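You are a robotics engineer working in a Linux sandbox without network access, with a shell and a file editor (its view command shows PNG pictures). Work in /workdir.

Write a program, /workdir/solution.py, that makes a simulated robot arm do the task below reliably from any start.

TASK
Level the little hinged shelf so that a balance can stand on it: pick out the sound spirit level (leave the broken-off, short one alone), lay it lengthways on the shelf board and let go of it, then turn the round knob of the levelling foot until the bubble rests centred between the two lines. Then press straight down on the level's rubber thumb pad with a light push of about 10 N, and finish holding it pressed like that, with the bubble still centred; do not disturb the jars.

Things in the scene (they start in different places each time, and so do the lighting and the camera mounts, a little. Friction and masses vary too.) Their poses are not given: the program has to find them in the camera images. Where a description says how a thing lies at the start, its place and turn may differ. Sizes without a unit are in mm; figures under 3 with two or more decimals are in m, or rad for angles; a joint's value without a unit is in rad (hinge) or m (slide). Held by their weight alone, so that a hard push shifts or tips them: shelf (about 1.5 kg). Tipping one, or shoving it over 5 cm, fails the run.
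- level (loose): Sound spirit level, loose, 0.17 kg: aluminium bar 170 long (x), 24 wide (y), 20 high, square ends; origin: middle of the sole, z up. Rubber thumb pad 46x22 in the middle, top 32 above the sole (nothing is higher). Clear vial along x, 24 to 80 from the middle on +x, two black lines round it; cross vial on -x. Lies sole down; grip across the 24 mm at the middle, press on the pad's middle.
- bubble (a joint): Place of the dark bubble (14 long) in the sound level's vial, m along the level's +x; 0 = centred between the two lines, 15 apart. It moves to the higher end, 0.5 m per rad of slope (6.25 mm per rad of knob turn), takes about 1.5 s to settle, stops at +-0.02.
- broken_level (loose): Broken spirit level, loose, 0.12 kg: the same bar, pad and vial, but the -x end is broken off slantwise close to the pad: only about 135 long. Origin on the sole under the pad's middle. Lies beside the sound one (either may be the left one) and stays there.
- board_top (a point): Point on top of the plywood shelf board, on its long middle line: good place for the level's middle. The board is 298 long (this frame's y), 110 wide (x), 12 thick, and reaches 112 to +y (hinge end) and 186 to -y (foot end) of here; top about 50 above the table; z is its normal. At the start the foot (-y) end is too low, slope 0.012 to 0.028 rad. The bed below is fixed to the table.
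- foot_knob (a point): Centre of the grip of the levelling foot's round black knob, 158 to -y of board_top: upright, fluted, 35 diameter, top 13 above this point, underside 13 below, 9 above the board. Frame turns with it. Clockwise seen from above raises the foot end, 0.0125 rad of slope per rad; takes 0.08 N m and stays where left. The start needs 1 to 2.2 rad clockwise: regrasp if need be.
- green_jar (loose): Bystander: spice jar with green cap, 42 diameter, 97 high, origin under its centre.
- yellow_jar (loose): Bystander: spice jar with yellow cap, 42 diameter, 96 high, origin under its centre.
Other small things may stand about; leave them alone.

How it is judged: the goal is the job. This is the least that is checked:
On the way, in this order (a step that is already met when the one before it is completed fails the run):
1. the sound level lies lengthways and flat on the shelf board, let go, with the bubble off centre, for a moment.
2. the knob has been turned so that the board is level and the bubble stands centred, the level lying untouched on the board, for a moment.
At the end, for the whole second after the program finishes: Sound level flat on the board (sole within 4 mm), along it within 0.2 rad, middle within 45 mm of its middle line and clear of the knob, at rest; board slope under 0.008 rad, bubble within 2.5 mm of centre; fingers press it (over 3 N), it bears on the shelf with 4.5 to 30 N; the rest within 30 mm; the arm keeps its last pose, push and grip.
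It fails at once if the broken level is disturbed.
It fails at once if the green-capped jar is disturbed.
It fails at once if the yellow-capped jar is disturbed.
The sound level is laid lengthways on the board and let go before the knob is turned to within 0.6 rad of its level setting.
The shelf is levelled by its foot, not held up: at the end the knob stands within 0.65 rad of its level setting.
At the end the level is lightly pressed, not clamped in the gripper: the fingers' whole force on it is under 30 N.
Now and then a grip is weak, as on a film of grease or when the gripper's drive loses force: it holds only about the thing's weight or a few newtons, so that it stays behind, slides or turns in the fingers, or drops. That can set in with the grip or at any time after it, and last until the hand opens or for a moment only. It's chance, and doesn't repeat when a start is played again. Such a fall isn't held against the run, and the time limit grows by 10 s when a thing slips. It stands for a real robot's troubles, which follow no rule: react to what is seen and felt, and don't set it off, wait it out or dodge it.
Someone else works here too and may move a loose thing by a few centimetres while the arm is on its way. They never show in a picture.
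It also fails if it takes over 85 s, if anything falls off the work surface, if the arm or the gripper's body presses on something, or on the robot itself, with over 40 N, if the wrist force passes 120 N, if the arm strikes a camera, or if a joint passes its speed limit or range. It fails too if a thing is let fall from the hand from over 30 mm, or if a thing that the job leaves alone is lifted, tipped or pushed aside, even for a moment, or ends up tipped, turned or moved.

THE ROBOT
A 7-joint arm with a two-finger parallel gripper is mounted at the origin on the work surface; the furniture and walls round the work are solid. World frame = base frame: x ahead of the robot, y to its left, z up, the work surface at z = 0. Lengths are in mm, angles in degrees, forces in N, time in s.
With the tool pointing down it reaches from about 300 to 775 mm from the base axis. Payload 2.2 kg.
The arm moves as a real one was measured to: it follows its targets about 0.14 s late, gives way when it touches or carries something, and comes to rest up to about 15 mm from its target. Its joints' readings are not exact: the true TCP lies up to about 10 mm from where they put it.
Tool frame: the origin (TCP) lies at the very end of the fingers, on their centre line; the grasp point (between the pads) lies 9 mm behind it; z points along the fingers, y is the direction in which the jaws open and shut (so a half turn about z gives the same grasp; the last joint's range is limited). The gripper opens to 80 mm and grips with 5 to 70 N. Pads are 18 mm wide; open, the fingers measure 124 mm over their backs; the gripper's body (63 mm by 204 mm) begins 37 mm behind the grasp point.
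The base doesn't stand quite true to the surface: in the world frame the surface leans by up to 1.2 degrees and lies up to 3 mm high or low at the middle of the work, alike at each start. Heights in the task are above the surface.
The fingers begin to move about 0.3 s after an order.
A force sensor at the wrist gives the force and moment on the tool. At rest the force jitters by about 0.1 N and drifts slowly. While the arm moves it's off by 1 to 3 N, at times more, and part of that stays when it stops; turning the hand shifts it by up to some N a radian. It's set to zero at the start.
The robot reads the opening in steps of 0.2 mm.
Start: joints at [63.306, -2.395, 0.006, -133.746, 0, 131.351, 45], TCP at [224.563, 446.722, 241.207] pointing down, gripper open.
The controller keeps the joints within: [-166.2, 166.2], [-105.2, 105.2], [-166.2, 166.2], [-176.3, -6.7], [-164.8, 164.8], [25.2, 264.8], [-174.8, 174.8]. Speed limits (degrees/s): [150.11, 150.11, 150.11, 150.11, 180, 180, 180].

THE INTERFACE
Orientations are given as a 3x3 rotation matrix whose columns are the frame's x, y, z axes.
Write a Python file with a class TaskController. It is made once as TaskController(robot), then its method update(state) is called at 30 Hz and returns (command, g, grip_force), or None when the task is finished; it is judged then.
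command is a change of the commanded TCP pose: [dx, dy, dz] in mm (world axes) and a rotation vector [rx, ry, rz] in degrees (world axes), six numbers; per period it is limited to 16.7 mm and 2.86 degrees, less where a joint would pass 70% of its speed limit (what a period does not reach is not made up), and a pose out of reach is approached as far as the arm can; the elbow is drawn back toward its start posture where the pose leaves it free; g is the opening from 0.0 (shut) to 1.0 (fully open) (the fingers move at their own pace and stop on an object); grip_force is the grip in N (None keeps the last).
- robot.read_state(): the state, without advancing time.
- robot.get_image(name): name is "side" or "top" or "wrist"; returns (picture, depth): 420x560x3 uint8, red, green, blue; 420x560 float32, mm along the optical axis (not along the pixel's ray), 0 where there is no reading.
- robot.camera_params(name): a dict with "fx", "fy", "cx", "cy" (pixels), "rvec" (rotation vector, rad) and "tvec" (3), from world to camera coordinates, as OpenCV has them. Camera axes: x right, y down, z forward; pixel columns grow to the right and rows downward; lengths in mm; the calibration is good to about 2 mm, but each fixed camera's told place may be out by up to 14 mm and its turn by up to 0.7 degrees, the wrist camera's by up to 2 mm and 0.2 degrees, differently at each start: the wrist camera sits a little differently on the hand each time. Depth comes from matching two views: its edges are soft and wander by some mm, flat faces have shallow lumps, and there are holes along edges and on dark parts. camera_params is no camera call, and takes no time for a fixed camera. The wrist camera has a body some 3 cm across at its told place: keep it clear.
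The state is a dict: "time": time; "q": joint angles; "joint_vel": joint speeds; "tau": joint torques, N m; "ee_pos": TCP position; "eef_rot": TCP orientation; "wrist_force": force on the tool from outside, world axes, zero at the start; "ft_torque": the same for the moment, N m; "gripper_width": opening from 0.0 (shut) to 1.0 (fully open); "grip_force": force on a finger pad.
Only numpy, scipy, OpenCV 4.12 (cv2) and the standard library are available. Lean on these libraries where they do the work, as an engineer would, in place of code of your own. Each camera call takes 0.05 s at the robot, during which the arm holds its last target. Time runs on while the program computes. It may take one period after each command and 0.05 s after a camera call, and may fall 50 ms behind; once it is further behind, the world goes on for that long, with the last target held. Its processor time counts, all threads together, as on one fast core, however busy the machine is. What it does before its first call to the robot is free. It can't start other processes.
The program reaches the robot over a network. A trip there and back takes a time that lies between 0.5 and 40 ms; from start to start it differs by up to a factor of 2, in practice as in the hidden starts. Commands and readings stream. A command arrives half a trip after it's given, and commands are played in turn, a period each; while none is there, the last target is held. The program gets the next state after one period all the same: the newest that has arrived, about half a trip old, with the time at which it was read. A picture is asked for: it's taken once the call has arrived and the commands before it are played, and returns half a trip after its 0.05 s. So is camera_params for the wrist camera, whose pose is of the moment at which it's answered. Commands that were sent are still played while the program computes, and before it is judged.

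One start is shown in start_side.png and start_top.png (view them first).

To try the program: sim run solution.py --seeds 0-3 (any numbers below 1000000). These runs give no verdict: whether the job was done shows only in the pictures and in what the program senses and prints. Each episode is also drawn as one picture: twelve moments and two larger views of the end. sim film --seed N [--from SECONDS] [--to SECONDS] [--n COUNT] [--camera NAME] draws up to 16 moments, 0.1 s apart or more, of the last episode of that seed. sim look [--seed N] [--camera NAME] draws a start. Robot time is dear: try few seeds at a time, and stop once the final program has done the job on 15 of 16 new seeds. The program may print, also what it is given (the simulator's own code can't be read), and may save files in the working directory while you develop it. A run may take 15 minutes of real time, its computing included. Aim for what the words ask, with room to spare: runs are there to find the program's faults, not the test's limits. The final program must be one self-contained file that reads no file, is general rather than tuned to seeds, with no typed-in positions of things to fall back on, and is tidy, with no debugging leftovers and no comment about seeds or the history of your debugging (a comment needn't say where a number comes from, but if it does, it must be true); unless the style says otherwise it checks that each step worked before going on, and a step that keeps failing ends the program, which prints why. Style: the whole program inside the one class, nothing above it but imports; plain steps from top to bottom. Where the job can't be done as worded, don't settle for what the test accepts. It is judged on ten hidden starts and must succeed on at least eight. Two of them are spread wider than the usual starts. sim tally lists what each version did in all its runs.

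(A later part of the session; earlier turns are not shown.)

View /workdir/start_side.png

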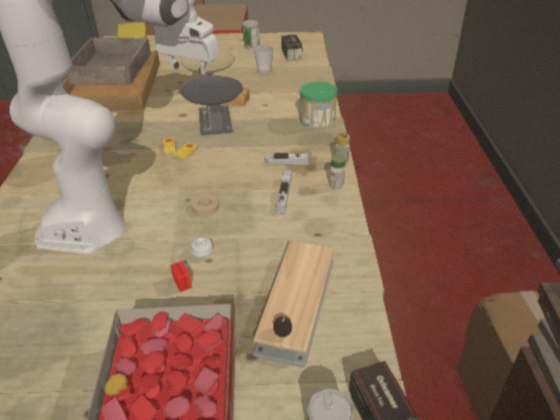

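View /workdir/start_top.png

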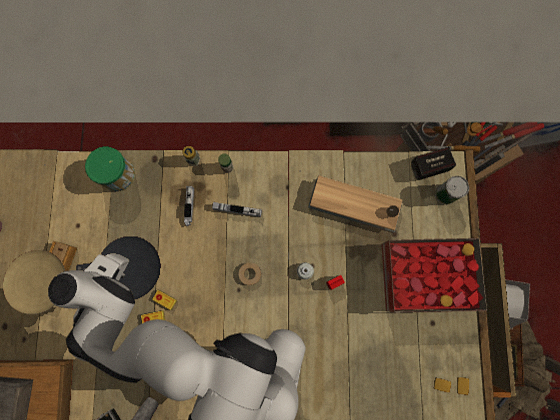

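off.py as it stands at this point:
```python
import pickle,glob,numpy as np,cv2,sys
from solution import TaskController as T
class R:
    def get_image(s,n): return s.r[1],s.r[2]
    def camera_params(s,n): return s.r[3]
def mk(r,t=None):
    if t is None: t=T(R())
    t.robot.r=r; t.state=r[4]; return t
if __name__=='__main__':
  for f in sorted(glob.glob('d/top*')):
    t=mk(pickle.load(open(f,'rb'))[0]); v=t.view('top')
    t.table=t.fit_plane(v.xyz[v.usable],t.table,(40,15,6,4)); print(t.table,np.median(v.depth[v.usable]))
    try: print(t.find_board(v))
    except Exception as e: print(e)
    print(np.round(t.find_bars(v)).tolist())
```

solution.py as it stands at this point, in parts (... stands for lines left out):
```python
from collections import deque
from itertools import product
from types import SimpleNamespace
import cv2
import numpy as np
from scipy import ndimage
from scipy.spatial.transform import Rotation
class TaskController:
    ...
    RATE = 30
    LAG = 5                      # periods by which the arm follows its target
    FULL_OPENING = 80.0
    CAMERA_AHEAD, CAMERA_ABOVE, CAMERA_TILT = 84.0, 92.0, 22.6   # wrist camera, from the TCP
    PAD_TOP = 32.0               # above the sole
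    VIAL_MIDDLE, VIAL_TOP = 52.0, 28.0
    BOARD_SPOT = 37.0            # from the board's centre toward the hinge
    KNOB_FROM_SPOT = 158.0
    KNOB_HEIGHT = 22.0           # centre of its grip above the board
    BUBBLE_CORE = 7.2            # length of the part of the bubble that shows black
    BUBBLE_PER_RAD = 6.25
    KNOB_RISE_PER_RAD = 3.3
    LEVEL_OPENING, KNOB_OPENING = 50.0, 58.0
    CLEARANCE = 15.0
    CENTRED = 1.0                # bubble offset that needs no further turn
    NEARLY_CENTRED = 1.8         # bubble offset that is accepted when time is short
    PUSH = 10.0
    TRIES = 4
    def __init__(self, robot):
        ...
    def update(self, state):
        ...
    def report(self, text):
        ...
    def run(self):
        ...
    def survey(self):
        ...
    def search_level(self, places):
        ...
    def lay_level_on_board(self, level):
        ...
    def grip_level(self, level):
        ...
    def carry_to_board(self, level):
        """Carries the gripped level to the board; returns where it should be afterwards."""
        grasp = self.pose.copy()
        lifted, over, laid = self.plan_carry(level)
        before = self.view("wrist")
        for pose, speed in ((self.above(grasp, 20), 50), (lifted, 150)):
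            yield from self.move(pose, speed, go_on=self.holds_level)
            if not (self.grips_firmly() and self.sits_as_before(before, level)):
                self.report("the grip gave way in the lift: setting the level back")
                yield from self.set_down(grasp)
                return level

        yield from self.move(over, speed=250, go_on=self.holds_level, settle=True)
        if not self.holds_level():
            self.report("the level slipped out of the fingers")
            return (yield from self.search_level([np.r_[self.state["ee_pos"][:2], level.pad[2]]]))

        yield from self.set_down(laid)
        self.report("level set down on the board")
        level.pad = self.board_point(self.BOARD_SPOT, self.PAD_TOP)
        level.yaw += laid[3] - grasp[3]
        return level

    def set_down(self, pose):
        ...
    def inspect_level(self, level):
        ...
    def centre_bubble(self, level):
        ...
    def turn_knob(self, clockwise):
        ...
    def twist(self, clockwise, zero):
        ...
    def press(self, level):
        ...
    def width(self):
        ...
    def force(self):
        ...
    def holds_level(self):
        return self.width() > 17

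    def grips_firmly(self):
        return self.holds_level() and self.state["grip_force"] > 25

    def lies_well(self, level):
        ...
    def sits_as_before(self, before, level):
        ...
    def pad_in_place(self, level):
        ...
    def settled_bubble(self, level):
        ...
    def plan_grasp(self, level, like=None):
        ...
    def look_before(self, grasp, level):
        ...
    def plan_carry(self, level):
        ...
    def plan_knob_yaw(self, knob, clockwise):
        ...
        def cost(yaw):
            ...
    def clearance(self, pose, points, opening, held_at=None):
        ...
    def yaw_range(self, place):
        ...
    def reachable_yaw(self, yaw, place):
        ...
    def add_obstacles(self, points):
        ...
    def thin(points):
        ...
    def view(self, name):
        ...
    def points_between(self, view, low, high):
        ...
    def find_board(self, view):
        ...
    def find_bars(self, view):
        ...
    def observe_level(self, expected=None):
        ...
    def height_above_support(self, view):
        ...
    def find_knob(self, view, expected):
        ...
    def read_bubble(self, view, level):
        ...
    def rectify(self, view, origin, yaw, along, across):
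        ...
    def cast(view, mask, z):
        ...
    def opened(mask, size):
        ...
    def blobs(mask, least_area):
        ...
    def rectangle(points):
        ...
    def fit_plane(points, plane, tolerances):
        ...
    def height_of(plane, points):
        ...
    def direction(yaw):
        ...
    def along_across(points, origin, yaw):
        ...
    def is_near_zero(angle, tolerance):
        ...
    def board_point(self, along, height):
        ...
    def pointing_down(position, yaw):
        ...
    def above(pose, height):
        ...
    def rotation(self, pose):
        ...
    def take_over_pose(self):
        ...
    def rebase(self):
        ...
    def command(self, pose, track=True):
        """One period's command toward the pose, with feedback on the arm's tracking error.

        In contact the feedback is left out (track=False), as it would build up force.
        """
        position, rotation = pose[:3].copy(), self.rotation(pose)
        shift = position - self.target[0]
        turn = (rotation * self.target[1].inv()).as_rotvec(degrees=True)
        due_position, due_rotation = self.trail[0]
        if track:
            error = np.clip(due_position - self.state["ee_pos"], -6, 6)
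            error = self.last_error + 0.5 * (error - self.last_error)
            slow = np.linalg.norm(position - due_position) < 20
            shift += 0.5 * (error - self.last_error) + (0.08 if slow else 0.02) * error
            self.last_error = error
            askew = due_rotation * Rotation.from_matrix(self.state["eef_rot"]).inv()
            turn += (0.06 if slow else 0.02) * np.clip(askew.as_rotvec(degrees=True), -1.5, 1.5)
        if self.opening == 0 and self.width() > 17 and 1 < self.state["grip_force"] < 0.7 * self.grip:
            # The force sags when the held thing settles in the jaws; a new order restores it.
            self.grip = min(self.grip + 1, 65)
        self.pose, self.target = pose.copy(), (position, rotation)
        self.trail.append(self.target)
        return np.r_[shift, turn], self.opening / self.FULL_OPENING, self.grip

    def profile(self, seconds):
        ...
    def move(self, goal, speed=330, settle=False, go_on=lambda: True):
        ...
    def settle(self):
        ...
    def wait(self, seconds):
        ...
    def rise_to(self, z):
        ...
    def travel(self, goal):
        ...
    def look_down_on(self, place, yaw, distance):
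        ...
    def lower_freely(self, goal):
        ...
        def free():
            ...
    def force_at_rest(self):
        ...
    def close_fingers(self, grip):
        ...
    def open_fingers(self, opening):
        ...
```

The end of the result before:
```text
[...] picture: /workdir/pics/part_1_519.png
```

```bash
cd /workdir; python3 - <<'E'
exec(open('ed.py').read())
between('        if self.opening == 0 and self.width() > 17 and','        self.pose, self.target = pose.copy()','')
rep("        return self.width() > 17\n",'        """Whether any part of the level, even just its vial, is still between the fingers."""\n        return self.width() > 5\n')
rep('return self.holds_level() and self.state["grip_force"] > 25','return self.width() > 20 and self.state["grip_force"] > 25')
rep("self.move(pose, speed, go_on=self.holds_level)","self.move(pose, speed, go_on=self.grips_firmly)")
save()
E
sed -n 1,470p solution.py
```

```bash
cd /workdir; sed -n '470,$p' solution.py; awk 'length>105' solution.py
```

```text
from collections import deque
from itertools import product
from types import SimpleNamespace

import cv2
import numpy as np
from scipy import ndimage
from scipy.spatial.transform import Rotation


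class TaskController:
    """Lays the sound spirit level on the shelf, levels the shelf and presses on the level.

    Units are mm, degrees, N and s. A hand pose is [x, y, z, yaw, pitch, roll]: yaw is the heading
    of the hand's camera side, a positive pitch swings the fingertips toward that side, and roll
    swings them in the direction in which the jaws open.
    A plane is [a, b, c] with z = a x + b y + c. The steps are generators that yield one command
    per period.
    """

    RATE = 30
    LAG = 5                      # periods by which the arm follows its target
    FULL_OPENING = 80.0
    CAMERA_AHEAD, CAMERA_ABOVE, CAMERA_TILT = 84.0, 92.0, 22.6   # wrist camera, from the TCP

    PAD_TOP = 32.0               # above the sole
    VIAL_MIDDLE, VIAL_TOP = 52.0, 28.0
    BOARD_SPOT = 37.0            # from the board's centre toward the hinge
    KNOB_FROM_SPOT = 158.0
    KNOB_HEIGHT = 22.0           # centre of its grip above the board
    BUBBLE_CORE = 7.2            # length of the part of the bubble that shows black
    BUBBLE_PER_RAD = 6.25
    KNOB_RISE_PER_RAD = 3.3

    LEVEL_OPENING, KNOB_OPENING = 50.0, 58.0
    CLEARANCE = 15.0
    CENTRED = 1.0                # bubble offset that needs no further turn
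    NEARLY_CENTRED = 1.8         # bubble offset that is accepted when time is short
    PUSH = 10.0
    TRIES = 4

    def __init__(self, robot):
        self.robot = robot
        self.state = None
        self.pose = None
        self.target = None
        self.trail = deque(maxlen=self.LAG)
        self.last_error = np.zeros(3)
        self.upright = Rotation.identity()
        self.opening, self.grip = self.FULL_OPENING, 20.0
        self.table = np.zeros(3)
        self.board = None
        self.knob_left_at = None
        self.obstacles = np.empty((0, 3))
        self.steps = self.run()

    def update(self, state):
        self.state = state
        try:
            return next(self.steps, None)
        except RuntimeError as reason:
            self.report(f"stopped: {reason}")
            return None

    def report(self, text):
        print(f"{self.state['time']:5.1f} s  {text}")

    # ------------------------------------------------------------------ the job

    def run(self):
        self.take_over_pose()
        places = yield from self.survey()
        level = yield from self.search_level(places)
        for _ in range(self.TRIES):
            level = yield from self.lay_level_on_board(level)
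            level = yield from self.centre_bubble(level)
            if self.lies_well(level) and (yield from self.press(level)):
                self.report("done")
                return
        raise RuntimeError("could not hold the level pressed with its bubble centred")

    def survey(self):
        """Finds the table, the shelf and the obstacles; returns where bars like a level lie."""
        sightings = []
        for name in ("top", "side"):
            view = self.view(name)
            self.table = self.fit_plane(view.xyz[view.usable], np.zeros(3), (40, 15, 6, 4))
            sightings.append(SimpleNamespace(board=self.find_board(view), bars=self.find_bars(view),
                                             tall=self.points_between(view, 108, 215)))
        rough = next((sighting for sighting in sightings if sighting.board), None)
        if rough is None:
            raise RuntimeError("neither fixed camera sees the shelf")

        for distance in (340, 400):
            yield from self.look_down_on(rough.board.centre, rough.board.yaw - 90, distance)
            view = self.view("wrist")
            self.table = self.fit_plane(view.xyz[view.usable], self.table, (35, 12, 5, 3))
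            self.board = self.find_board(view)
            if self.board:
                break
        else:
            raise RuntimeError("the wrist camera does not see the shelf")
        self.report(f"shelf at {self.board.centre.round()}, heading {self.board.yaw:.0f}")
        self.upright = Rotation.align_vectors([np.r_[-self.table[:2], 1.0]], [[0, 0, 1]])[0]

        # The shelf, seen by both cameras, gives the fixed camera's offset.
        offset = self.board.centre - rough.board.centre
        self.add_obstacles(rough.tall + offset)
        self.add_obstacles(self.points_between(view, 38, 215))
        places = []
        for place in sightings[0].bars + sightings[1].bars:
            if all(np.linalg.norm(place - other) > 60 for other in places):
                places.append(place)
        return places

    def search_level(self, places):
        """Looks from high up at each place in turn until the sound level is seen."""
        for yaw, place in product((0, 60), places):
            yield from self.rise_to(self.height_of(self.table, self.pose) + 230)
            yield from self.look_down_on(place + [25, 0, 0], yaw, 380)
            level = self.observe_level()
            if level is not None:
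                self.report(f"sound level at {level.pad.round()}, heading {level.yaw:.0f}")
                return level
        raise RuntimeError("no sound level lying sole down is to be seen")

    def lay_level_on_board(self, level):
        """Picks and places until a close look shows the level lying properly on the board."""
        for tries_left in range(self.TRIES, -1, -1):
            if self.lies_well(level):
                level = yield from self.inspect_level(level)
            if self.lies_well(level):
                return level
            if tries_left:
                level, gripped = yield from self.grip_level(level)
                if gripped:
                    level = yield from self.carry_to_board(level)
                else:
                    level = yield from self.search_level([level.pad])
        raise RuntimeError("could not lay the level on the board")

    def grip_level(self, level):
        """Grips the level across its middle; returns it as last seen and whether it is held."""
        grasp = self.plan_grasp(level)
        for _ in range(self.TRIES):
            self.opening = self.FULL_OPENING
            look = self.look_before(grasp, level)
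            yield from self.travel(look)
            yield from self.wait(0.4)
            seen = self.observe_level(level)
            if seen is None:
                break
            level, grasp = seen, self.plan_grasp(seen, like=grasp)
            if np.linalg.norm(self.look_before(grasp, level) - look) > 30:
                continue

            self.opening = self.LEVEL_OPENING
            if np.linalg.norm(np.delete(grasp - look, 2)) > 8:
                yield from self.move(np.r_[grasp[:2], look[2], grasp[3:]], speed=100)
            yield from self.move(self.above(grasp, 38), speed=100, settle=True)
            if not self.pad_in_place(level):
                continue
            if not (yield from self.lower_freely(grasp)):
                self.report("the fingers met something on the way down to the level")
                continue
            yield from self.close_fingers(40)
            if 20 < self.width() < 28:
                return level, True
            self.report(f"the fingers closed to {self.width():.1f} mm, not on the level")
            yield from self.open_fingers(self.LEVEL_OPENING)
            yield from self.rise_to(grasp[2] + 60)
        self.report("the level is not where it was seen")
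        return level, False

    def carry_to_board(self, level):
        """Carries the gripped level to the board; returns where it should be afterwards."""
        grasp = self.pose.copy()
        lifted, over, laid = self.plan_carry(level)
        before = self.view("wrist")
        for pose, speed in ((self.above(grasp, 20), 50), (lifted, 150)):
            yield from self.move(pose, speed, go_on=self.grips_firmly)
            if not (self.grips_firmly() and self.sits_as_before(before, level)):
                self.report("the grip gave way in the lift: setting the level back")
                yield from self.set_down(grasp)
                return level

        yield from self.move(over, speed=250, go_on=self.holds_level, settle=True)
        if not self.holds_level():
            self.report("the level slipped out of the fingers")
            return (yield from self.search_level([np.r_[self.state["ee_pos"][:2], level.pad[2]]]))

        yield from self.set_down(laid)
        self.report("level set down on the board")
        level.pad = self.board_point(self.BOARD_SPOT, self.PAD_TOP)
        level.yaw += laid[3] - grasp[3]
        return level

    def set_down(self, pose):
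        """Lowers the held level until it bears on what is below, and lets go."""
        self.grip = 20.0
        zero = yield from self.force_at_rest()
        while self.holds_level():
            push = self.force()[2] - zero[2]
            gap = self.state["ee_pos"][2] - pose[2]
            # An early touch is one end of a tilted level: pushing on turns it flat.
            if push > (3.5 if gap < 4 else 12):
                break
            if gap < -10 or self.pose[2] < pose[2] - 30:
                raise RuntimeError("felt nothing under the level where it was to be set down")
            speed = 55 if self.pose[2] > pose[2] + 12 and push < 3 else 16
            yield self.command(self.above(self.pose, -speed / self.RATE), track=push < 2)
        yield from self.open_fingers(self.LEVEL_OPENING)
        self.pose[:3] = self.state["ee_pos"]
        self.rebase()
        yield from self.rise_to(pose[2] + 60)

    def inspect_level(self, level):
        """Hovers over the level with the camera above its vial; measures it and its bubble."""
        self.opening = self.FULL_OPENING
        for _ in range(self.TRIES):
            yaw = self.reachable_yaw(level.yaw, level.pad)
            hover = self.above(self.pointing_down(level.pad, yaw), 55)
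            yield from self.rise_to(hover[2] - 30)
            yield from self.move(hover)
            yield from self.wait(0.5)
            seen = self.observe_level(level)
            if seen is None:
                seen = yield from self.search_level([level.pad])
            elif np.linalg.norm(seen.pad - level.pad) < 12 and self.is_near_zero(seen.yaw - level.yaw, 12):
                return seen
            if not self.lies_well(seen):
                return seen
            level = seen
        raise RuntimeError("could not get a steady look at the level")

    def centre_bubble(self, level):
        """Turns the knob and looks again until the bubble is centred or the level has moved."""
        for _ in range(self.TRIES + 1):
            if not self.lies_well(level):
                return level
            bubble = yield from self.settled_bubble(level)
            self.report(f"bubble {bubble:+.1f} mm off centre")
            hurried = self.state["time"] > 58
            if abs(bubble) < (self.NEARLY_CENTRED if hurried else self.CENTRED):
                return level
            toward_hinge = bubble * np.sign(np.cos(np.radians(level.yaw - self.board.yaw)))
            yield from self.turn_knob(np.degrees(toward_hinge / self.BUBBLE_PER_RAD))
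            level = yield from self.inspect_level(level)
        raise RuntimeError("turning the knob does not centre the bubble")

    def turn_knob(self, clockwise):
        clockwise = np.clip(clockwise, -140, 140)
        knob = self.board_point(self.BOARD_SPOT - self.KNOB_FROM_SPOT, self.KNOB_HEIGHT)
        yaw = self.plan_knob_yaw(knob, clockwise)
        yield from self.move(self.above(self.pointing_down(knob, yaw), 50), speed=250)
        yield from self.wait(0.6)
        knob = self.find_knob(self.view("wrist"), knob)
        grasp = self.pointing_down(knob - [0, 0, 7], yaw)
        self.opening = self.KNOB_OPENING
        yield from self.move(self.above(grasp, 28), speed=80, settle=True)
        if (yield from self.lower_freely(grasp)):
            zero = yield from self.force_at_rest()
            yield from self.close_fingers(25)
            if 29 < self.width() < 40:
                yield from self.twist(clockwise, zero)
                self.knob_left_at = self.pose[3]
                self.report(f"knob turned {clockwise:.0f} degrees clockwise")
            else:
                self.report(f"the fingers closed to {self.width():.1f} mm, not on the knob")
            yield from self.open_fingers(self.KNOB_OPENING)
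        else:
            self.report("the fingers met something on the way down to the knob")
        yield from self.rise_to(knob[2] + 45)

    def twist(self, clockwise, zero):
        """Turns the gripped knob, rising with it and yielding so as not to shove the shelf."""
        shares = np.r_[np.zeros(6), self.profile(abs(clockwise) / 55), np.zeros(12)]
        for share in shares:
            force = self.force() - zero
            give = np.clip(0.04 * (force - np.clip(force, -2, 2)), -0.4, 0.4)
            rise = np.radians(clockwise) * self.KNOB_RISE_PER_RAD
            step = np.r_[give, 0, 0, 0] + share * np.array([0, 0, rise, -clockwise, 0, 0])
            yield self.command(self.pose + step, track=False)

    def press(self, level):
        """Presses on the thumb pad; returns whether push and bubble are then as they should be."""
        self.opening, self.grip = 0.0, 10.0
        touch = self.pointing_down(level.pad, self.reachable_yaw(level.yaw, level.pad))
        yield from self.move(self.above(touch, 9), speed=50, settle=True)
        yield from self.close_fingers(10)
        zero = yield from self.force_at_rest()
        if not self.pad_in_place(level):
            self.report("the level moved before it was pressed")
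            return False

        steady = 0
        for _ in range(8 * self.RATE):
            force = self.force() - zero
            push = force[2]
            sideways = np.linalg.norm(force[:2])
            steady = steady + 1 if abs(push - self.PUSH) < 1.5 and sideways < 2 else 0
            if steady > 20 or self.state["ee_pos"][2] < touch[2] - 7:
                break
            # The push only builds up as far as yielding sideways keeps it straight down.
            aside = np.clip(0.16 * force[:2], -0.5, 0.5) if push > 1.5 else np.zeros(2)
            down = np.clip(0.07 * (self.PUSH - push - 2 * max(sideways - 1, 0)), -0.5, 0.5)
            yield self.command(self.pose + np.r_[aside, -down, 0, 0, 0], track=False)

        if abs(push - self.PUSH) < 3:
            bubble = self.read_bubble(self.view("wrist"), level)
            self.report(f"pressing with {push:.1f} N, bubble {bubble:+.1f} mm off centre")
            if abs(bubble) < 2.2:
                return True
        else:
            self.report("no steady push on the pad")
        yield from self.rise_to(touch[2] + 30)
        return False

    # ------------------------------------------------------------------ checks

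    def width(self):
        return self.state["gripper_width"] * self.FULL_OPENING

    def force(self):
        return np.asarray(self.state["wrist_force"], float)

    def holds_level(self):
        """Whether any part of the level, even just its vial, is still between the fingers."""
        return self.width() > 5

    def grips_firmly(self):
        return self.width() > 20 and self.state["grip_force"] > 25

    def lies_well(self, level):
        """Whether the level lies flat and lengthways on the board, well clear of the knob."""
        along, across = self.along_across(level.pad, self.board.centre, self.board.yaw)
        height = level.pad[2] - self.height_of(self.board.plane, level.pad)
        return (abs(along - self.BOARD_SPOT) < 24 and abs(across) < 30
                and abs(height - self.PAD_TOP) < 5 and self.is_near_zero(2 * (level.yaw - self.board.yaw), 14))

    def sits_as_before(self, before, level):
        """Whether the wrist camera sees the held level at the same distance as before."""
        along, across = self.along_across(before.xyz, level.pad, self.pose[3])
        bar = before.usable & (along > 35) & (along < 80) & (np.abs(across) < 7)
        return bar.any() and np.median(np.abs(self.view("wrist").depth - before.depth)[bar]) < 5

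    def pad_in_place(self, level):
        """Whether the camera-side end of the thumb pad still is where it was measured."""
        view = self.view("wrist")
        lower = level.pad - [0, 0, self.PAD_TOP - self.VIAL_TOP]
        pad = self.rectify(view, level.pad, self.pose[3], np.arange(10, 19), np.arange(-6, 7))
        bar = self.rectify(view, lower, self.pose[3], np.arange(34, 40), np.arange(-6, 7))
        return np.mean(pad < view.dark_limit) > 0.7 and np.mean(bar < view.dark_limit) < 0.6

    def settled_bubble(self, level):
        readings = [self.read_bubble(self.view("wrist"), level)]
        for _ in range(8):
            yield from self.wait(0.25)
            readings.append(self.read_bubble(self.view("wrist"), level))
            if abs(readings[-1] - readings[-2]) < 0.25:
                return readings[-1]
        raise RuntimeError("could not read the bubble")

    # ------------------------------------------------------------------ planning

    def plan_grasp(self, level, like=None):
        """The most upright and central grasp that keeps the hand clear of its surroundings."""
        near = self.obstacles[np.linalg.norm(self.obstacles[:, :2] - level.pad[:2], axis=1) < 290]
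        near = np.vstack([near[near[:, 2] > level.pad[2] - self.PAD_TOP + 14], level.neighbours])
        options = []
        for flip, lean, (roll, higher) in product((0, 180), range(-30, 31, 10),
                                                  ((0, 0), (0, 5), (10, 5), (-10, 5))):
            yaw = self.reachable_yaw(level.yaw + flip, level.pad)
            if not self.is_near_zero(yaw - level.yaw - flip, 0.01):
                continue
            pitch = lean + (-level.slope if flip else level.slope)
            pose = np.array([0, 0, 0, yaw, pitch, roll], float)
            height = 13 + higher + 6 * abs(np.sin(np.radians(lean)))
            pose[:3] = level.pad + [0, 0, height - self.PAD_TOP] + self.rotation(pose).apply([0, 0, 9])
            cost = 0.5 * abs(lean) + 2 * abs(roll) + higher
            if like is None:
                cost += abs(yaw - self.pose[3]) / 40 + flip / 60
            else:
                cost += abs(yaw - like[3]) / 10 + 0.6 * np.abs(pose - like)[4:].sum()
            for shift in range(-45, 46, 15):
                along = np.r_[shift * self.direction(level.yaw), shift * np.tan(np.radians(level.slope))]
                options.append((cost + abs(shift), pose + np.r_[along, 0, 0, 0]))

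        best, least = None, np.inf
        for cost, pose in sorted(options, key=lambda option: option[0]):
            if cost > least:
                break
            room = self.clearance(pose, near, self.LEVEL_OPENING)
            cost += max(0, self.CLEARANCE - room) ** 2
            if room > 2 and cost < least:
                best, least = pose, cost
        if best is None:
            raise RuntimeError("there is no room to grip the level")
        return best

    def look_before(self, grasp, level):
        """A clear pose above a grasp from which the camera sees the level's middle."""
        place = level.pad[:2] + 0.7 * max(grasp[4], 0) * self.direction(grasp[3])
        look = np.r_[place, grasp[2] + 90, grasp[3:]]
        if self.clearance(look, self.obstacles, self.FULL_OPENING) < self.CLEARANCE:
            return self.above(look, 100)
        return look

    def plan_carry(self, level):
        """The lowest clear way to the board: the poses lifted, over the board and laid."""
        grasp = self.pose.copy()
        sole = level.pad - [0, 0, self.PAD_TOP]
        spot = self.board_point(self.BOARD_SPOT, 0)
        pitch = grasp[4] - level.slope * np.cos(np.radians(grasp[3] - level.yaw))
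        held_at = self.along_across(level.pad, grasp, grasp[3])[0]
        above_board = self.obstacles[self.obstacles[:, 2] > spot[2] + 14]
        plans = []
        for height, flip in product((26, 50, 80, 165), (0, 180)):
            yaw = self.reachable_yaw(self.board.yaw + flip, spot)
            if not self.is_near_zero(yaw - self.board.yaw - flip, 3):
                continue
            turn = yaw - grasp[3]
            hand = Rotation.from_euler("z", turn, degrees=True).apply(grasp[:3] - sole)
            laid = np.r_[spot + hand, yaw, pitch, grasp[5]]
            over = self.above(laid, height)
            lifted = np.r_[grasp[:2], max(over[2], grasp[2] + 25), grasp[3], laid[4:]]
            room = min(self.clearance(pose, self.obstacles, 24, held_at)
                       for pose in np.linspace(lifted, over, 14))
            room = min(room, self.clearance(laid, above_board, self.LEVEL_OPENING))
            cost = 30 * max(0, self.CLEARANCE - room) + height + abs(turn) / 4
            plans.append((cost, lifted, over, laid))
            if flip and min(plan[0] for plan in plans) < height + 25:
                break
        return min(plans, key=lambda plan: plan[0])[1:]

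    def plan_knob_yaw(self, knob, clockwise):
        """The heading to grip the knob at, so that the whole turn is within range and clear."""
        reach = np.linalg.norm(self.obstacles[:, :2] - knob[:2], axis=1)
        near = self.obstacles[(reach > 35) & (reach < 200) & (self.obstacles[:, 2] > knob[2] + 10)]
        low, high = self.yaw_range(knob)

        def cost(yaw):
            room = min(self.clearance(self.pointing_down(knob - [0, 0, 7], turned), near, self.KNOB_OPENING)
                       for turned in np.linspace(yaw, yaw - clockwise, 7))
            travel = max(abs(yaw - self.pose[3]), abs(yaw - clockwise - self.pose[3]))
            return 30 * max(0, self.CLEARANCE - room) + travel

        # Closing on the flutes nudges the knob, unless it is gripped as it was last let go.
        low, high = low + max(clockwise, 0), high + min(clockwise, 0)
        if self.knob_left_at is not None and low < self.knob_left_at < high and abs(clockwise) < 30:
            return self.knob_left_at
        return min(np.arange(low + 20, high - 20, 10), key=cost)

    def clearance(self, pose, points, opening, held_at=None):
        """Least distance from the points to a box model of the hand, wrist and held level."""
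        if len(points) == 0:
            return np.inf
        turn = self.rotation(pose).as_matrix()
        boxes = [((0, 0, -9), (9, opening / 2 + 12, 9)),           # fingertips
                 ((0, 0, -32), (13, opening / 2 + 22, 14)),        # fingers
                 ((0, 0, -93), (32, 102, 47)),                     # body
                 ((68, 4, -102), (36, 22, 30)),                    # camera and its mount
                 ((0, 0, -220), (48, 48, 80))]                     # flange
        local = (points - pose[:3]) @ turn
        gaps = [np.abs(local - centre) - half for centre, half in boxes]

        # The housing of the sixth joint: a cylinder at right angles to the hand and the forearm.
        wrist = pose[:3] - 219 * turn[:, 2]
        axis = np.cross(turn[:, 2], np.r_[wrist[:2] / np.linalg.norm(wrist[:2]), -1.4])
        axis /= np.linalg.norm(axis)
```

```text
        axis /= np.linalg.norm(axis)
        offset = points - wrist - 88 * np.cross(turn[:, 2], axis)
        axial = offset @ axis
        radial = np.linalg.norm(offset - np.outer(axial, axis), axis=1)
        gaps.append(np.c_[np.abs(axial + 40) - 85, radial - 50])
        if held_at is not None:
            along, across = self.along_across(points, pose, pose[3])
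            gaps.append(np.abs(np.c_[along - held_at, across, points[:, 2] - pose[2] - 9]) - (85, 12, 19))
        return min(np.linalg.norm(np.maximum(gap, 0), axis=1).min() for gap in gaps)

    def yaw_range(self, place):
        """Headings of the hand at which the last joint stays well inside its range."""
        middle = np.degrees(np.arctan2(place[1], place[0])) + 45
        return middle - 158, middle + 158

    def reachable_yaw(self, yaw, place):
        low, high = self.yaw_range(place)
        middle = (low + high) / 2
        return float(np.clip(middle + (yaw - middle + 180) % 360 - 180, low, high))

    def add_obstacles(self, points):
        """Remembers the points, thinned out, with the space below the tall ones filled."""
        copies = [points - [0, 0, drop] for drop in range(25, 200, 25)]
        below = np.vstack(copies)
        below = below[below[:, 2] - self.height_of(self.table, below) > 45]
        self.obstacles = self.thin(np.vstack([self.obstacles, points, below]))

    @staticmethod
    def thin(points):
        cells = np.floor(points / 7).astype(np.int64) @ [1 << 24, 1 << 12, 1]
        return points[np.unique(cells, return_index=True)[1]]

    # ------------------------------------------------------------------ seeing

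    def view(self, name):
        """A picture with a world point for each pixel; the fingers are not 'usable'."""
        picture, depth = self.robot.get_image(name)
        camera = self.robot.camera_params(name)
        measured = depth > 0
        nearest = ndimage.distance_transform_edt(~measured, return_distances=False, return_indices=True)
        depth = depth[tuple(nearest)]
        rows, columns = np.indices(depth.shape, dtype=np.float32)
        turn = Rotation.from_rotvec(camera["rvec"]).as_matrix()
        eye = -turn.T @ camera["tvec"]
        rays = np.dstack([(columns - camera["cx"]) / camera["fx"],
                          (rows - camera["cy"]) / camera["fy"], np.ones_like(rows)]) @ turn
        xyz = eye + rays * depth[..., None]
        usable = cv2.inRange(xyz, (180, -750, -60), (900, 750, 260)) > 0
        if name == "wrist":
            tool = (xyz - self.state["ee_pos"]) @ self.state["eef_rot"]
            fingers = (tool[..., 2] < 5) & (np.abs(tool[..., 0]) < 20) & (np.abs(tool[..., 1]) < 80)
            usable &= cv2.dilate(fingers.astype(np.uint8), np.ones((15, 15), np.uint8)) == 0
        value = picture.max(axis=2)
        return SimpleNamespace(value=value, depth=depth, measured=measured, xyz=xyz, rays=rays,
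                               eye=eye, usable=usable, camera=camera,
                               dark_limit=0.3 * np.percentile(value[::4, ::4], 85))

    def points_between(self, view, low, high):
        height = view.xyz[..., 2] - self.height_of(self.table, view.xyz)
        beyond = cv2.dilate((height > high).astype(np.uint8), np.ones((9, 9), np.uint8)) > 0
        mask = self.opened(view.usable & (height > low), 3) & view.measured & ~beyond
        return self.thin(view.xyz[mask])

    def find_board(self, view):
        """The board's centre, plane and heading (from the knob toward the hinge), or None."""
        height = view.xyz[..., 2] - self.height_of(self.table, view.xyz)
        raised = view.usable & (height > 34) & (height < 100)
        pixel = np.median(view.depth[view.usable]) / view.camera["fx"]
        for blob in self.blobs(self.opened(raised, 50 / pixel), 15000 / pixel ** 2):
            top = view.xyz[blob & (height < 66)]
            if len(top) < blob.sum() / 2:
                continue
            centre, length, width, yaw = self.rectangle(top)
            if not (275 < length < 335 and 100 < width < 140):
                continue
            plane = self.fit_plane(top, self.table + [0, 0, 50], (15, 6, 3))
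            points = view.xyz[blob]
            knob = points[points[:, 2] - self.height_of(plane, points) > 15]
            if len(knob) and np.median(self.along_across(knob, centre, yaw)[0]) > 0:
                yaw += 180
            if len(knob):
                centre = np.r_[centre, self.height_of(plane, centre)]
                return SimpleNamespace(centre=centre, yaw=(yaw + 90) % 360 - 90, plane=plane)
        return None

    def find_bars(self, view):
        """Centres of the long, low things on the table, the likeliest sound level first."""
        height = view.xyz[..., 2] - self.height_of(self.table, view.xyz)
        tall = cv2.dilate((height > 42).astype(np.uint8), np.ones((5, 5), np.uint8)) > 0
        bars = []
        for blob in self.blobs(view.usable & (height > 9) & ~tall, 100):
            centre, length, width, _ = self.rectangle(view.xyz[blob])
            if length > 90 and 300 < np.linalg.norm(centre) < 775:
                place = np.r_[centre, self.height_of(self.table, centre) + self.PAD_TOP]
                bars.append((abs(length - 178) + abs(width - 35), place))
        return [place for _, place in sorted(bars, key=lambda bar: bar[0])[:3]]

    def observe_level(self, expected=None):
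        """The sound level in a new wrist picture, or None: a black pad with a full bar each side.

        Close to where it is expected it can't be the broken one, and its ends may be out of view.
        """
        view = self.view("wrist")
        height = self.height_above_support(view)
        self.add_obstacles(self.points_between(view, 90, 215))
        raised = view.usable & (height > 14) & (height < 90)
        pixel = np.median(view.depth[view.usable]) / view.camera["fx"]
        black = self.opened(raised & (view.value < view.dark_limit), 12 / pixel)
        points, values = view.xyz[raised], view.value[raised]
        for blob in self.blobs(black, 500 / pixel ** 2):
            top = np.percentile(view.xyz[blob][:, 2], 60)
            centre, length, width, yaw = self.rectangle(self.cast(view, blob, top - 4))
            if not (38 < length < 68 and 16 < width < 34):
                continue
            for band in (22, 16, 16):
                along, across = self.along_across(points, centre, yaw)
                bar = (np.abs(along) < 95) & (np.abs(across) < band)
                yaw += np.degrees(np.arctan(np.polyfit(along[bar], across[bar], 1)[0]))
            along, across = self.along_across(points, centre, yaw)
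            ridge = np.abs(across) < 7
            known = expected is not None and np.linalg.norm(centre - expected.pad[:2]) < 45
            reach = 48 if known else 72
            counts = np.histogram(along[ridge], np.arange(-reach, reach + 1, 12))[0]
            if counts.min() < max(0.15 * np.median(counts), 50 / pixel ** 2):
                continue

            ends = [ridge & (np.abs(along - at) < 19) for at in (53, -53)]
            # The vial's bubble and lines are darker than anything at the other end.
            ahead, behind = (np.percentile(values[end], 6) for end in ends)
            vial_ahead = ahead < behind
            front, back = (np.percentile(points[end, 2], 70) for end in ends)
            slope = np.degrees(np.arctan2(front - back, 106))
            slope = slope if abs(slope) > 6 else 0.0
            others = points[(np.abs(along) > 100) | (np.abs(across) > 24)]
            return SimpleNamespace(pad=np.r_[centre, top], yaw=yaw if vial_ahead else yaw + 180,
                                   slope=slope if vial_ahead else -slope,
                                   neighbours=self.thin(others))
        return None

    def height_above_support(self, view):
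        """Each pixel's height above the table or the board; both planes are fitted afresh."""
        along, across = self.along_across(view.xyz, self.board.centre, self.board.yaw)
        on_board = (np.abs(along) < 155) & (np.abs(across) < 61)
        self.table = self.fit_plane(view.xyz[view.usable & ~on_board], self.table, (12, 5, 3))
        self.board.plane = self.fit_plane(view.xyz[view.usable & on_board], self.board.plane, (10, 4, 2))
        return view.xyz[..., 2] - np.where(on_board, self.height_of(self.board.plane, view.xyz),
                                           self.height_of(self.table, view.xyz))

    def find_knob(self, view, expected):
        """The centre of the knob's grip, from its black outline."""
        self.height_above_support(view)
        height = view.xyz[..., 2] - self.height_of(self.board.plane, view.xyz)
        near = np.linalg.norm(view.xyz[..., :2] - expected[:2], axis=2) < 55
        black = view.usable & near & (height > 2) & (view.value < view.dark_limit)
        middle = self.height_of(self.board.plane, expected) + self.KNOB_HEIGHT
        for blob in self.blobs(self.opened(black, 5), 2000):
            outline = cv2.convexHull(self.cast(view, blob, middle)[:, :2].astype(np.float32))
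            moments = cv2.moments(outline)
            if 800 < moments["m00"] < 2000:
                return np.array([moments["m10"] / moments["m00"], moments["m01"] / moments["m00"], middle])
        raise RuntimeError("the knob is not to be seen")

    def read_bubble(self, view, level):
        """The bubble's place along the level, from midway between the lines; NaN if not seen."""
        along = np.arange(28, 76.1, 0.2)
        origin = level.pad - [0, 0, self.PAD_TOP - self.VIAL_TOP]
        strip = self.rectify(view, origin, level.yaw, along, np.arange(-1.5, 1.6, 0.5)).mean(axis=0)
        darkness = -np.clip(strip / (np.percentile(strip, 70) + 1), 0.35, 0.8)
        darkness -= darkness.mean()
        middles, offsets = np.meshgrid(self.VIAL_MIDDLE + np.arange(-5, 5.1, 0.2), np.arange(-20, 20.1, 0.2))
        place = along - middles.reshape(-1, 1)
        lines = np.clip(0.5 + (0.75 - np.abs(np.abs(place) - 7.5)) / 0.6, 0, 1)
        bubble = np.clip(0.5 + (self.BUBBLE_CORE / 2 - np.abs(place - offsets.reshape(-1, 1))) / 0.6, 0, 1)
        models = np.maximum(lines, bubble)
        models -= models.mean(axis=1, keepdims=True)
        match = models @ darkness / (np.linalg.norm(models, axis=1) * np.linalg.norm(darkness) + 1e-9)
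        return offsets.flat[match.argmax()] if match.max() > 0.7 else np.nan

    def rectify(self, view, origin, yaw, along, across):
        """The picture's brightness on a horizontal grid about the origin."""
        grid = np.dstack([*np.meshgrid(along, across), np.zeros((len(across), len(along)))])
        turn = self.upright * Rotation.from_euler("z", yaw, degrees=True)
        camera = view.camera
        matrix = np.array([[camera["fx"], 0, camera["cx"]], [0, camera["fy"], camera["cy"]], [0, 0, 1]])
        pixels = cv2.projectPoints(origin + turn.apply(grid.reshape(-1, 3)), np.asarray(camera["rvec"]),
                                   np.asarray(camera["tvec"]), matrix, None)[0]
        pixels = pixels.reshape(*grid.shape[:2], 2).astype(np.float32)
        return cv2.remap(view.value.astype(np.float32), pixels, None, cv2.INTER_LINEAR)

    @staticmethod
    def cast(view, mask, z):
        """Where the masked pixels' rays meet the height z."""
        rays = view.rays[mask]
        return view.eye + rays * ((z - view.eye[2]) / rays[:, 2:])

    @staticmethod
    def opened(mask, size):
        kernel = cv2.getStructuringElement(cv2.MORPH_ELLIPSE, (int(size) | 1,) * 2)
        return cv2.morphologyEx(mask.astype(np.uint8), cv2.MORPH_OPEN, kernel) > 0

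    @staticmethod
    def blobs(mask, least_area):
        count, labels, stats, _ = cv2.connectedComponentsWithStats(mask.astype(np.uint8))
        return [labels == i for i in range(1, count) if stats[i, cv2.CC_STAT_AREA] > least_area]

    # ------------------------------------------------------------------ geometry

    @staticmethod
    def rectangle(points):
        """Centre, length, width and heading of the smallest rectangle round the points."""
        centre, (a, b), angle = cv2.minAreaRect(points[:, :2].astype(np.float32))
        return np.array(centre), max(a, b), min(a, b), angle if a >= b else angle + 90

    @staticmethod
    def fit_plane(points, plane, tolerances):
        """Refines a plane on the points that lie within ever tighter tolerances of it."""
        points = points[::1 + len(points) // 6000]
        terms = np.c_[points[:, :2], np.ones(len(points))]
        for tolerance in tolerances:
            close = np.abs(terms @ plane - points[:, 2]) < tolerance
            if close.sum() > 500 and points[close, :2].std(axis=0).min() > 15:
                plane = np.linalg.lstsq(terms[close], points[close, 2], rcond=None)[0]
        return plane

    @staticmethod
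    def height_of(plane, points):
        return points[..., 0] * plane[0] + points[..., 1] * plane[1] + plane[2]

    @staticmethod
    def direction(yaw):
        return np.array([np.cos(np.radians(yaw)), np.sin(np.radians(yaw))])

    @staticmethod
    def along_across(points, origin, yaw):
        x, y = points[..., 0] - origin[0], points[..., 1] - origin[1]
        cos, sin = np.cos(np.radians(yaw)), np.sin(np.radians(yaw))
        return x * cos + y * sin, y * cos - x * sin

    @staticmethod
    def is_near_zero(angle, tolerance):
        return abs((angle + 180) % 360 - 180) < tolerance

    def board_point(self, along, height):
        place = self.board.centre[:2] + along * self.direction(self.board.yaw)
        return np.r_[place, self.height_of(self.board.plane, place) + height]

    @staticmethod
    def pointing_down(position, yaw):
        return np.r_[position, yaw, 0.0, 0.0]

    @staticmethod
    def above(pose, height):
        return pose + [0, 0, height, 0, 0, 0]

    def rotation(self, pose):
        return self.upright * Rotation.from_euler("ZYX", [pose[3], -pose[4], 180 + pose[5]], degrees=True)

    # ------------------------------------------------------------------ moving

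    def take_over_pose(self):
        heading = self.state["eef_rot"][:, 0]
        self.pose = self.pointing_down(self.state["ee_pos"], np.degrees(np.arctan2(heading[1], heading[0])))
        self.rebase()

    def rebase(self):
        self.target = (self.pose[:3].copy(), self.rotation(self.pose))
        self.trail.extend([self.target] * self.LAG)

    def command(self, pose, track=True):
        """One period's command toward the pose, with feedback on the arm's tracking error.

        In contact the feedback is left out (track=False), as it would build up force.
        """
        position, rotation = pose[:3].copy(), self.rotation(pose)
        shift = position - self.target[0]
        turn = (rotation * self.target[1].inv()).as_rotvec(degrees=True)
        due_position, due_rotation = self.trail[0]
        if track:
            error = np.clip(due_position - self.state["ee_pos"], -6, 6)
            error = self.last_error + 0.5 * (error - self.last_error)
            slow = np.linalg.norm(position - due_position) < 20
            shift += 0.5 * (error - self.last_error) + (0.08 if slow else 0.02) * error
            self.last_error = error
            askew = due_rotation * Rotation.from_matrix(self.state["eef_rot"]).inv()
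            turn += (0.06 if slow else 0.02) * np.clip(askew.as_rotvec(degrees=True), -1.5, 1.5)
        self.pose, self.target = pose.copy(), (position, rotation)
        self.trail.append(self.target)
        return np.r_[shift, turn], self.opening / self.FULL_OPENING, self.grip

    def profile(self, seconds):
        """Shares of a move per period: steady speed with smooth ends."""
        steady = max(1, int(np.ceil(seconds * self.RATE)))
        shares = np.convolve(np.ones(steady), np.hanning(16)[1:-1])
        return shares / shares.sum()

    def move(self, goal, speed=330, settle=False, go_on=lambda: True):
        way = goal - self.pose
        zero = self.force()
        for share in self.profile(max(np.linalg.norm(way[:3]) / speed, np.linalg.norm(way[3:]) / 75)):
            if not go_on():
                return
            if np.linalg.norm(self.force() - zero) > 30:
                raise RuntimeError("the hand ran into something")
            yield self.command(self.pose + share * way)
        if settle:
            yield from self.settle()

    def settle(self):
        for period in range(self.RATE):
            if period >= self.LAG and np.linalg.norm(self.state["ee_pos"] - self.pose[:3]) < 1.2:
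                break
            yield self.command(self.pose)
        yield from self.wait(0.15)

    def wait(self, seconds):
        for _ in range(round(seconds * self.RATE)):
            yield self.command(self.pose, track=False)

    def rise_to(self, z):
        if z > self.pose[2] + 2:
            yield from self.move(np.r_[self.pose[:2], z, self.pose[3:]], speed=200 if z > self.pose[2] + 80 else 90)

    def travel(self, goal):
        """Goes to the goal by way of up, across and down."""
        yield from self.rise_to(goal[2])
        if self.pose[2] > goal[2] + 40:
            yield from self.move(np.r_[goal[:2], self.pose[2] - 30, goal[3:]])
        yield from self.move(goal, speed=250)

    def look_down_on(self, place, yaw, distance):
        """Puts the wrist camera the distance above the place, looking straight down."""
        pose = np.array([0, 0, 0, yaw, self.CAMERA_TILT, 0], float)
        camera = self.rotation(pose).apply([self.CAMERA_AHEAD, 0, -self.CAMERA_ABOVE])
        pose[:3] = place + [0, 0, distance] - camera
        self.opening = self.FULL_OPENING
        yield from self.move(pose)
        yield from self.wait(0.4)

    def lower_freely(self, goal):
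        """Lowers the open hand to the goal; backs off and returns False if it touches on the way."""
        start, zero = self.pose.copy(), self.force()

        def free():
            return np.linalg.norm(self.force() - zero) < 6

        yield from self.move(goal, speed=40, go_on=free)
        for period in range(20):
            if not free():
                yield from self.move(start)
                return False
            if period >= self.LAG and np.linalg.norm(self.state["ee_pos"] - goal[:3]) < 0.8:
                break
            yield self.command(self.pose)
        return True

    def force_at_rest(self):
        readings = []
        for _ in range(6):
            yield from self.wait(1 / self.RATE)
            readings.append(self.force())
        return np.mean(readings[2:], axis=0)

    def close_fingers(self, grip):
        self.opening, self.grip = 0.0, grip
        widths = []
        while len(widths) < 2.5 * self.RATE and self.width() > 1.5:
            yield from self.wait(1 / self.RATE)
            widths.append(self.width())
            if len(widths) > 16 and abs(widths[-1] - widths[-5]) < 0.3:
                break

    def open_fingers(self, opening):
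        self.opening = opening
        for _ in range(2 * self.RATE):
            if self.width() > opening - 4:
                return
            yield from self.wait(1 / self.RATE)
        raise RuntimeError("the fingers do not open")
            elif np.linalg.norm(seen.pad - level.pad) < 12 and self.is_near_zero(seen.yaw - level.yaw, 12):
                and abs(height - self.PAD_TOP) < 5 and self.is_near_zero(2 * (level.yaw - self.board.yaw), 14))
            room = min(self.clearance(self.pointing_down(knob - [0, 0, 7], turned), near, self.KNOB_OPENING)
            gaps.append(np.abs(np.c_[along - held_at, across, points[:, 2] - pose[2] - 9]) - (85, 12, 19))
                return np.array([moments["m10"] / moments["m00"], moments["m01"] / moments["m00"], middle])
        middles, offsets = np.meshgrid(self.VIAL_MIDDLE + np.arange(-5, 5.1, 0.2), np.arange(-20, 20.1, 0.2))
        bubble = np.clip(0.5 + (self.BUBBLE_CORE / 2 - np.abs(place - offsets.reshape(-1, 1))) / 0.6, 0, 1)
        return self.upright * Rotation.from_euler("ZYX", [pose[3], -pose[4], 180 + pose[5]], degrees=True)
        self.pose = self.pointing_down(self.state["ee_pos"], np.degrees(np.arctan2(heading[1], heading[0])))
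            yield from self.move(np.r_[self.pose[:2], z, self.pose[3:]], speed=200 if z > self.pose[2] + 80 else 90)
```

```bash
cd /workdir; python3 - <<'E'
exec(open('ed.py').read())
rep('''        return (abs(along - self.BOARD_SPOT) < 24 and abs(across) < 30
                and abs(height - self.PAD_TOP) < 5 and self.is_near_zero(2 * (level.yaw - self.board.yaw), 14))''','''        lengthways = any(self.is_near_zero(level.yaw - self.board.yaw + flip, 7) for flip in (0, 180))
        return (lengthways and -15 < along - self.BOARD_SPOT < 24 and abs(across) < 30
                and abs(height - self.PAD_TOP) < 5)''')
rep("expected.pad[:2]) < 45","expected.pad[:2]) < 40")
rep("with the camera above its vial; measures it and its bubble.","with the camera above its vial; returns it as seen from there.")
rep("Grips the level across its middle; returns it as last seen and whether it is held.","Grips the level at or near its middle; returns it as last seen and whether it is held.")
rep("flutes nudges the knob","flutes can nudge the knob")
rep('''            elif np.linalg.norm(seen.pad - level.pad) < 12 and self.is_near_zero(seen.yaw - level.yaw, 12):''','''            elif (np.linalg.norm(seen.pad - level.pad) < 12
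                  and self.is_near_zero(seen.yaw - level.yaw, 12)):''')
rep('''            room = min(self.clearance(self.pointing_down(knob - [0, 0, 7], turned), near, self.KNOB_OPENING)
                       for turned in np.linspace(yaw, yaw - clockwise, 7))''','''            poses = [self.pointing_down(knob - [0, 0, 7], yaw - share * clockwise)
                     for share in np.linspace(0, 1, 7)]
            room = min(self.clearance(pose, near, self.KNOB_OPENING) for pose in poses)''')
rep('''            gaps.append(np.abs(np.c_[along - held_at, across, points[:, 2] - pose[2] - 9]) - (85, 12, 19))''','''            from_level = np.c_[along - held_at, across, points[:, 2] - pose[2] - 9]
            gaps.append(np.abs(from_level) - (85, 12, 19))''')
rep('''            if 800 < moments["m00"] < 2000:
                return np.array([moments["m10"] / moments["m00"], moments["m01"] / moments["m00"], middle])''','''            area = moments["m00"]
            if 800 < area < 2000:
                return np.array([moments["m10"] / area, moments["m01"] / area, middle])''')
rep('''        middles, offsets = np.meshgrid(self.VIAL_MIDDLE + np.arange(-5, 5.1, 0.2), np.arange(-20, 20.1, 0.2))
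        place = along - middles.reshape(-1, 1)
''','''
        # Match against every combination of the lines' place and the bubble's offset from them.
        shifts, offsets = np.meshgrid(np.arange(-5, 5.1, 0.2), np.arange(-20, 20.1, 0.2))
        place = along - self.VIAL_MIDDLE - shifts.reshape(-1, 1)
        from_bubble = np.abs(place - offsets.reshape(-1, 1))
''')
rep("np.abs(place - offsets.reshape(-1, 1))) / 0.6","from_bubble) / 0.6")
rep('''        return self.upright * Rotation.from_euler("ZYX", [pose[3], -pose[4], 180 + pose[5]], degrees=True)''','''        yaw, pitch, roll = pose[3:]
        return self.upright * Rotation.from_euler("ZYX", [yaw, -pitch, 180 + roll], degrees=True)''')
rep('''        heading = self.state["eef_rot"][:, 0]
        self.pose = self.pointing_down(self.state["ee_pos"], np.degrees(np.arctan2(heading[1], heading[0])))''','''        x, y, _ = self.state["eef_rot"][:, 0]
        self.pose = self.pointing_down(self.state["ee_pos"], np.degrees(np.arctan2(y, x)))''')
rep('''            yield from self.move(np.r_[self.pose[:2], z, self.pose[3:]], speed=200 if z > self.pose[2] + 80 else 90)''','''            rise = z - self.pose[2]
            yield from self.move(self.above(self.pose, rise), speed=200 if rise > 80 else 90)''')
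rep("    def turn_knob(self, clockwise):\n",'    def turn_knob(self, clockwise):\n        """Grips the knob from above, turns it by as much of the angle as one grip allows, lets go."""\n')
save()
E
cat > mg.py <<'E'
from off import *
from types import SimpleNamespace as NS
from scipy.spatial.transform import Rotation
import solution,re
src=open('solution.py').read().replace("return offsets.flat[match.argmax()] if match.max() > 0.7 else np.nan","return round(offsets.flat[match.argmax()],1),round(match.max(),2),round(shifts.flat[match.argmax()],1)")
g={};exec(src,g)
for f in sorted(glob.glob('d/run*')):
    rec,log,bub=pickle.load(open(f,'rb')); o=[]
    for i,pad,yaw,b,up in bub[1::2]+bub[-1:]:
        t=g['TaskController'](R()); mk(rec[i],t); t.upright=Rotation.from_rotvec(up); v=t.view('wrist')
        p=t.rectify(v,pad,yaw,np.arange(8,19),np.arange(-6,7)); 
        o.append((*map(float,t.read_bubble(v,NS(pad=pad,yaw=yaw))),round(float(np.percentile(p,90)/v.dark_limit),2)))
    if o: print(f[5:],o)
E
python3 mg.py
```

```text
19734778.pk [(-12.0, 0.98, 0.0, 0.59), (0.2, 0.98, -0.8, 0.58), (0.4, 0.95, -0.8, 0.39)]
19734792.pk [(10.8, 0.99, -1.4, 0.35), (-0.8, 0.97, -0.8, 0.34), (-0.2, 0.97, -1.0, 0.35), (-0.0, 0.95, -1.6, 0.33)]
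19901037.pk [(12.2, 0.97, -0.6, 0.24), (-0.2, 0.97, -0.6, 0.25), (-0.2, 0.95, -1.6, 0.24)]
19901147.pk [(13.2, 0.95, -1.2, 0.26), (-0.0, 0.96, -0.8, 0.27), (-0.0, 0.93, -2.0, 0.26)]
20438609.pk [(7.8, 0.98, -1.0, 0.2), (-0.2, 0.97, -1.0, 0.21), (-0.2, 0.95, -2.0, 0.24)]
20438771.pk [(-11.4, 0.99, -0.4, 0.67), (0.6, 0.98, -1.0, 0.68), (0.6, 0.95, -1.2, 0.54)]
20438780.pk [(-13.0, 0.96, -0.6, 0.28), (-0.0, 0.97, -0.8, 0.27), (0.2, 0.94, -1.0, 0.3)]
20438831.pk [(-13.4, 0.98, -0.4, 0.29), (-0.2, 0.97, -0.4, 0.3), (-0.0, 0.95, -0.4, 0.28)]
20907046.pk [(7.2, 0.97, -1.4, 0.39), (-0.2, 0.97, -0.8, 0.39), (-0.0, 0.94, -1.4, 0.31)]
20907075.pk [(6.8, 0.99, -1.0, 0.27), (-0.2, 0.98, -0.6, 0.26), (-0.0, 0.95, -1.8, 0.28)]
20966825.pk [(13.0, 0.96, -0.6, 0.17), (-0.2, 0.97, 0.0, 0.18), (-0.0, 0.94, -0.8, 0.17)]
20966845.pk [(13.2, 0.96, -1.4, 0.25), (-0.2, 0.96, -0.6, 0.26), (-0.0, 0.93, -1.8, 0.27)]
21071821.pk [(8.0, 0.97, -1.6, 0.21), (-0.4, 0.97, -1.0, 0.2), (-0.2, 0.95, -2.2, 0.25)]
21071898.pk [(12.8, 0.96, -0.6, 0.17), (-0.0, 0.97, 0.0, 0.17), (0.2, 0.94, -0.8, 0.17)]
21071945.pk [(-13.4, 0.97, -0.6, 0.28), (-0.0, 0.98, -0.6, 0.3), (-0.0, 0.95, -0.6, 0.28)]
21072133.pk [(12.2, 0.97, -1.2, 0.24), (-0.2, 0.97, -0.8, 0.24), (-0.0, 0.94, -1.8, 0.24)]
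```

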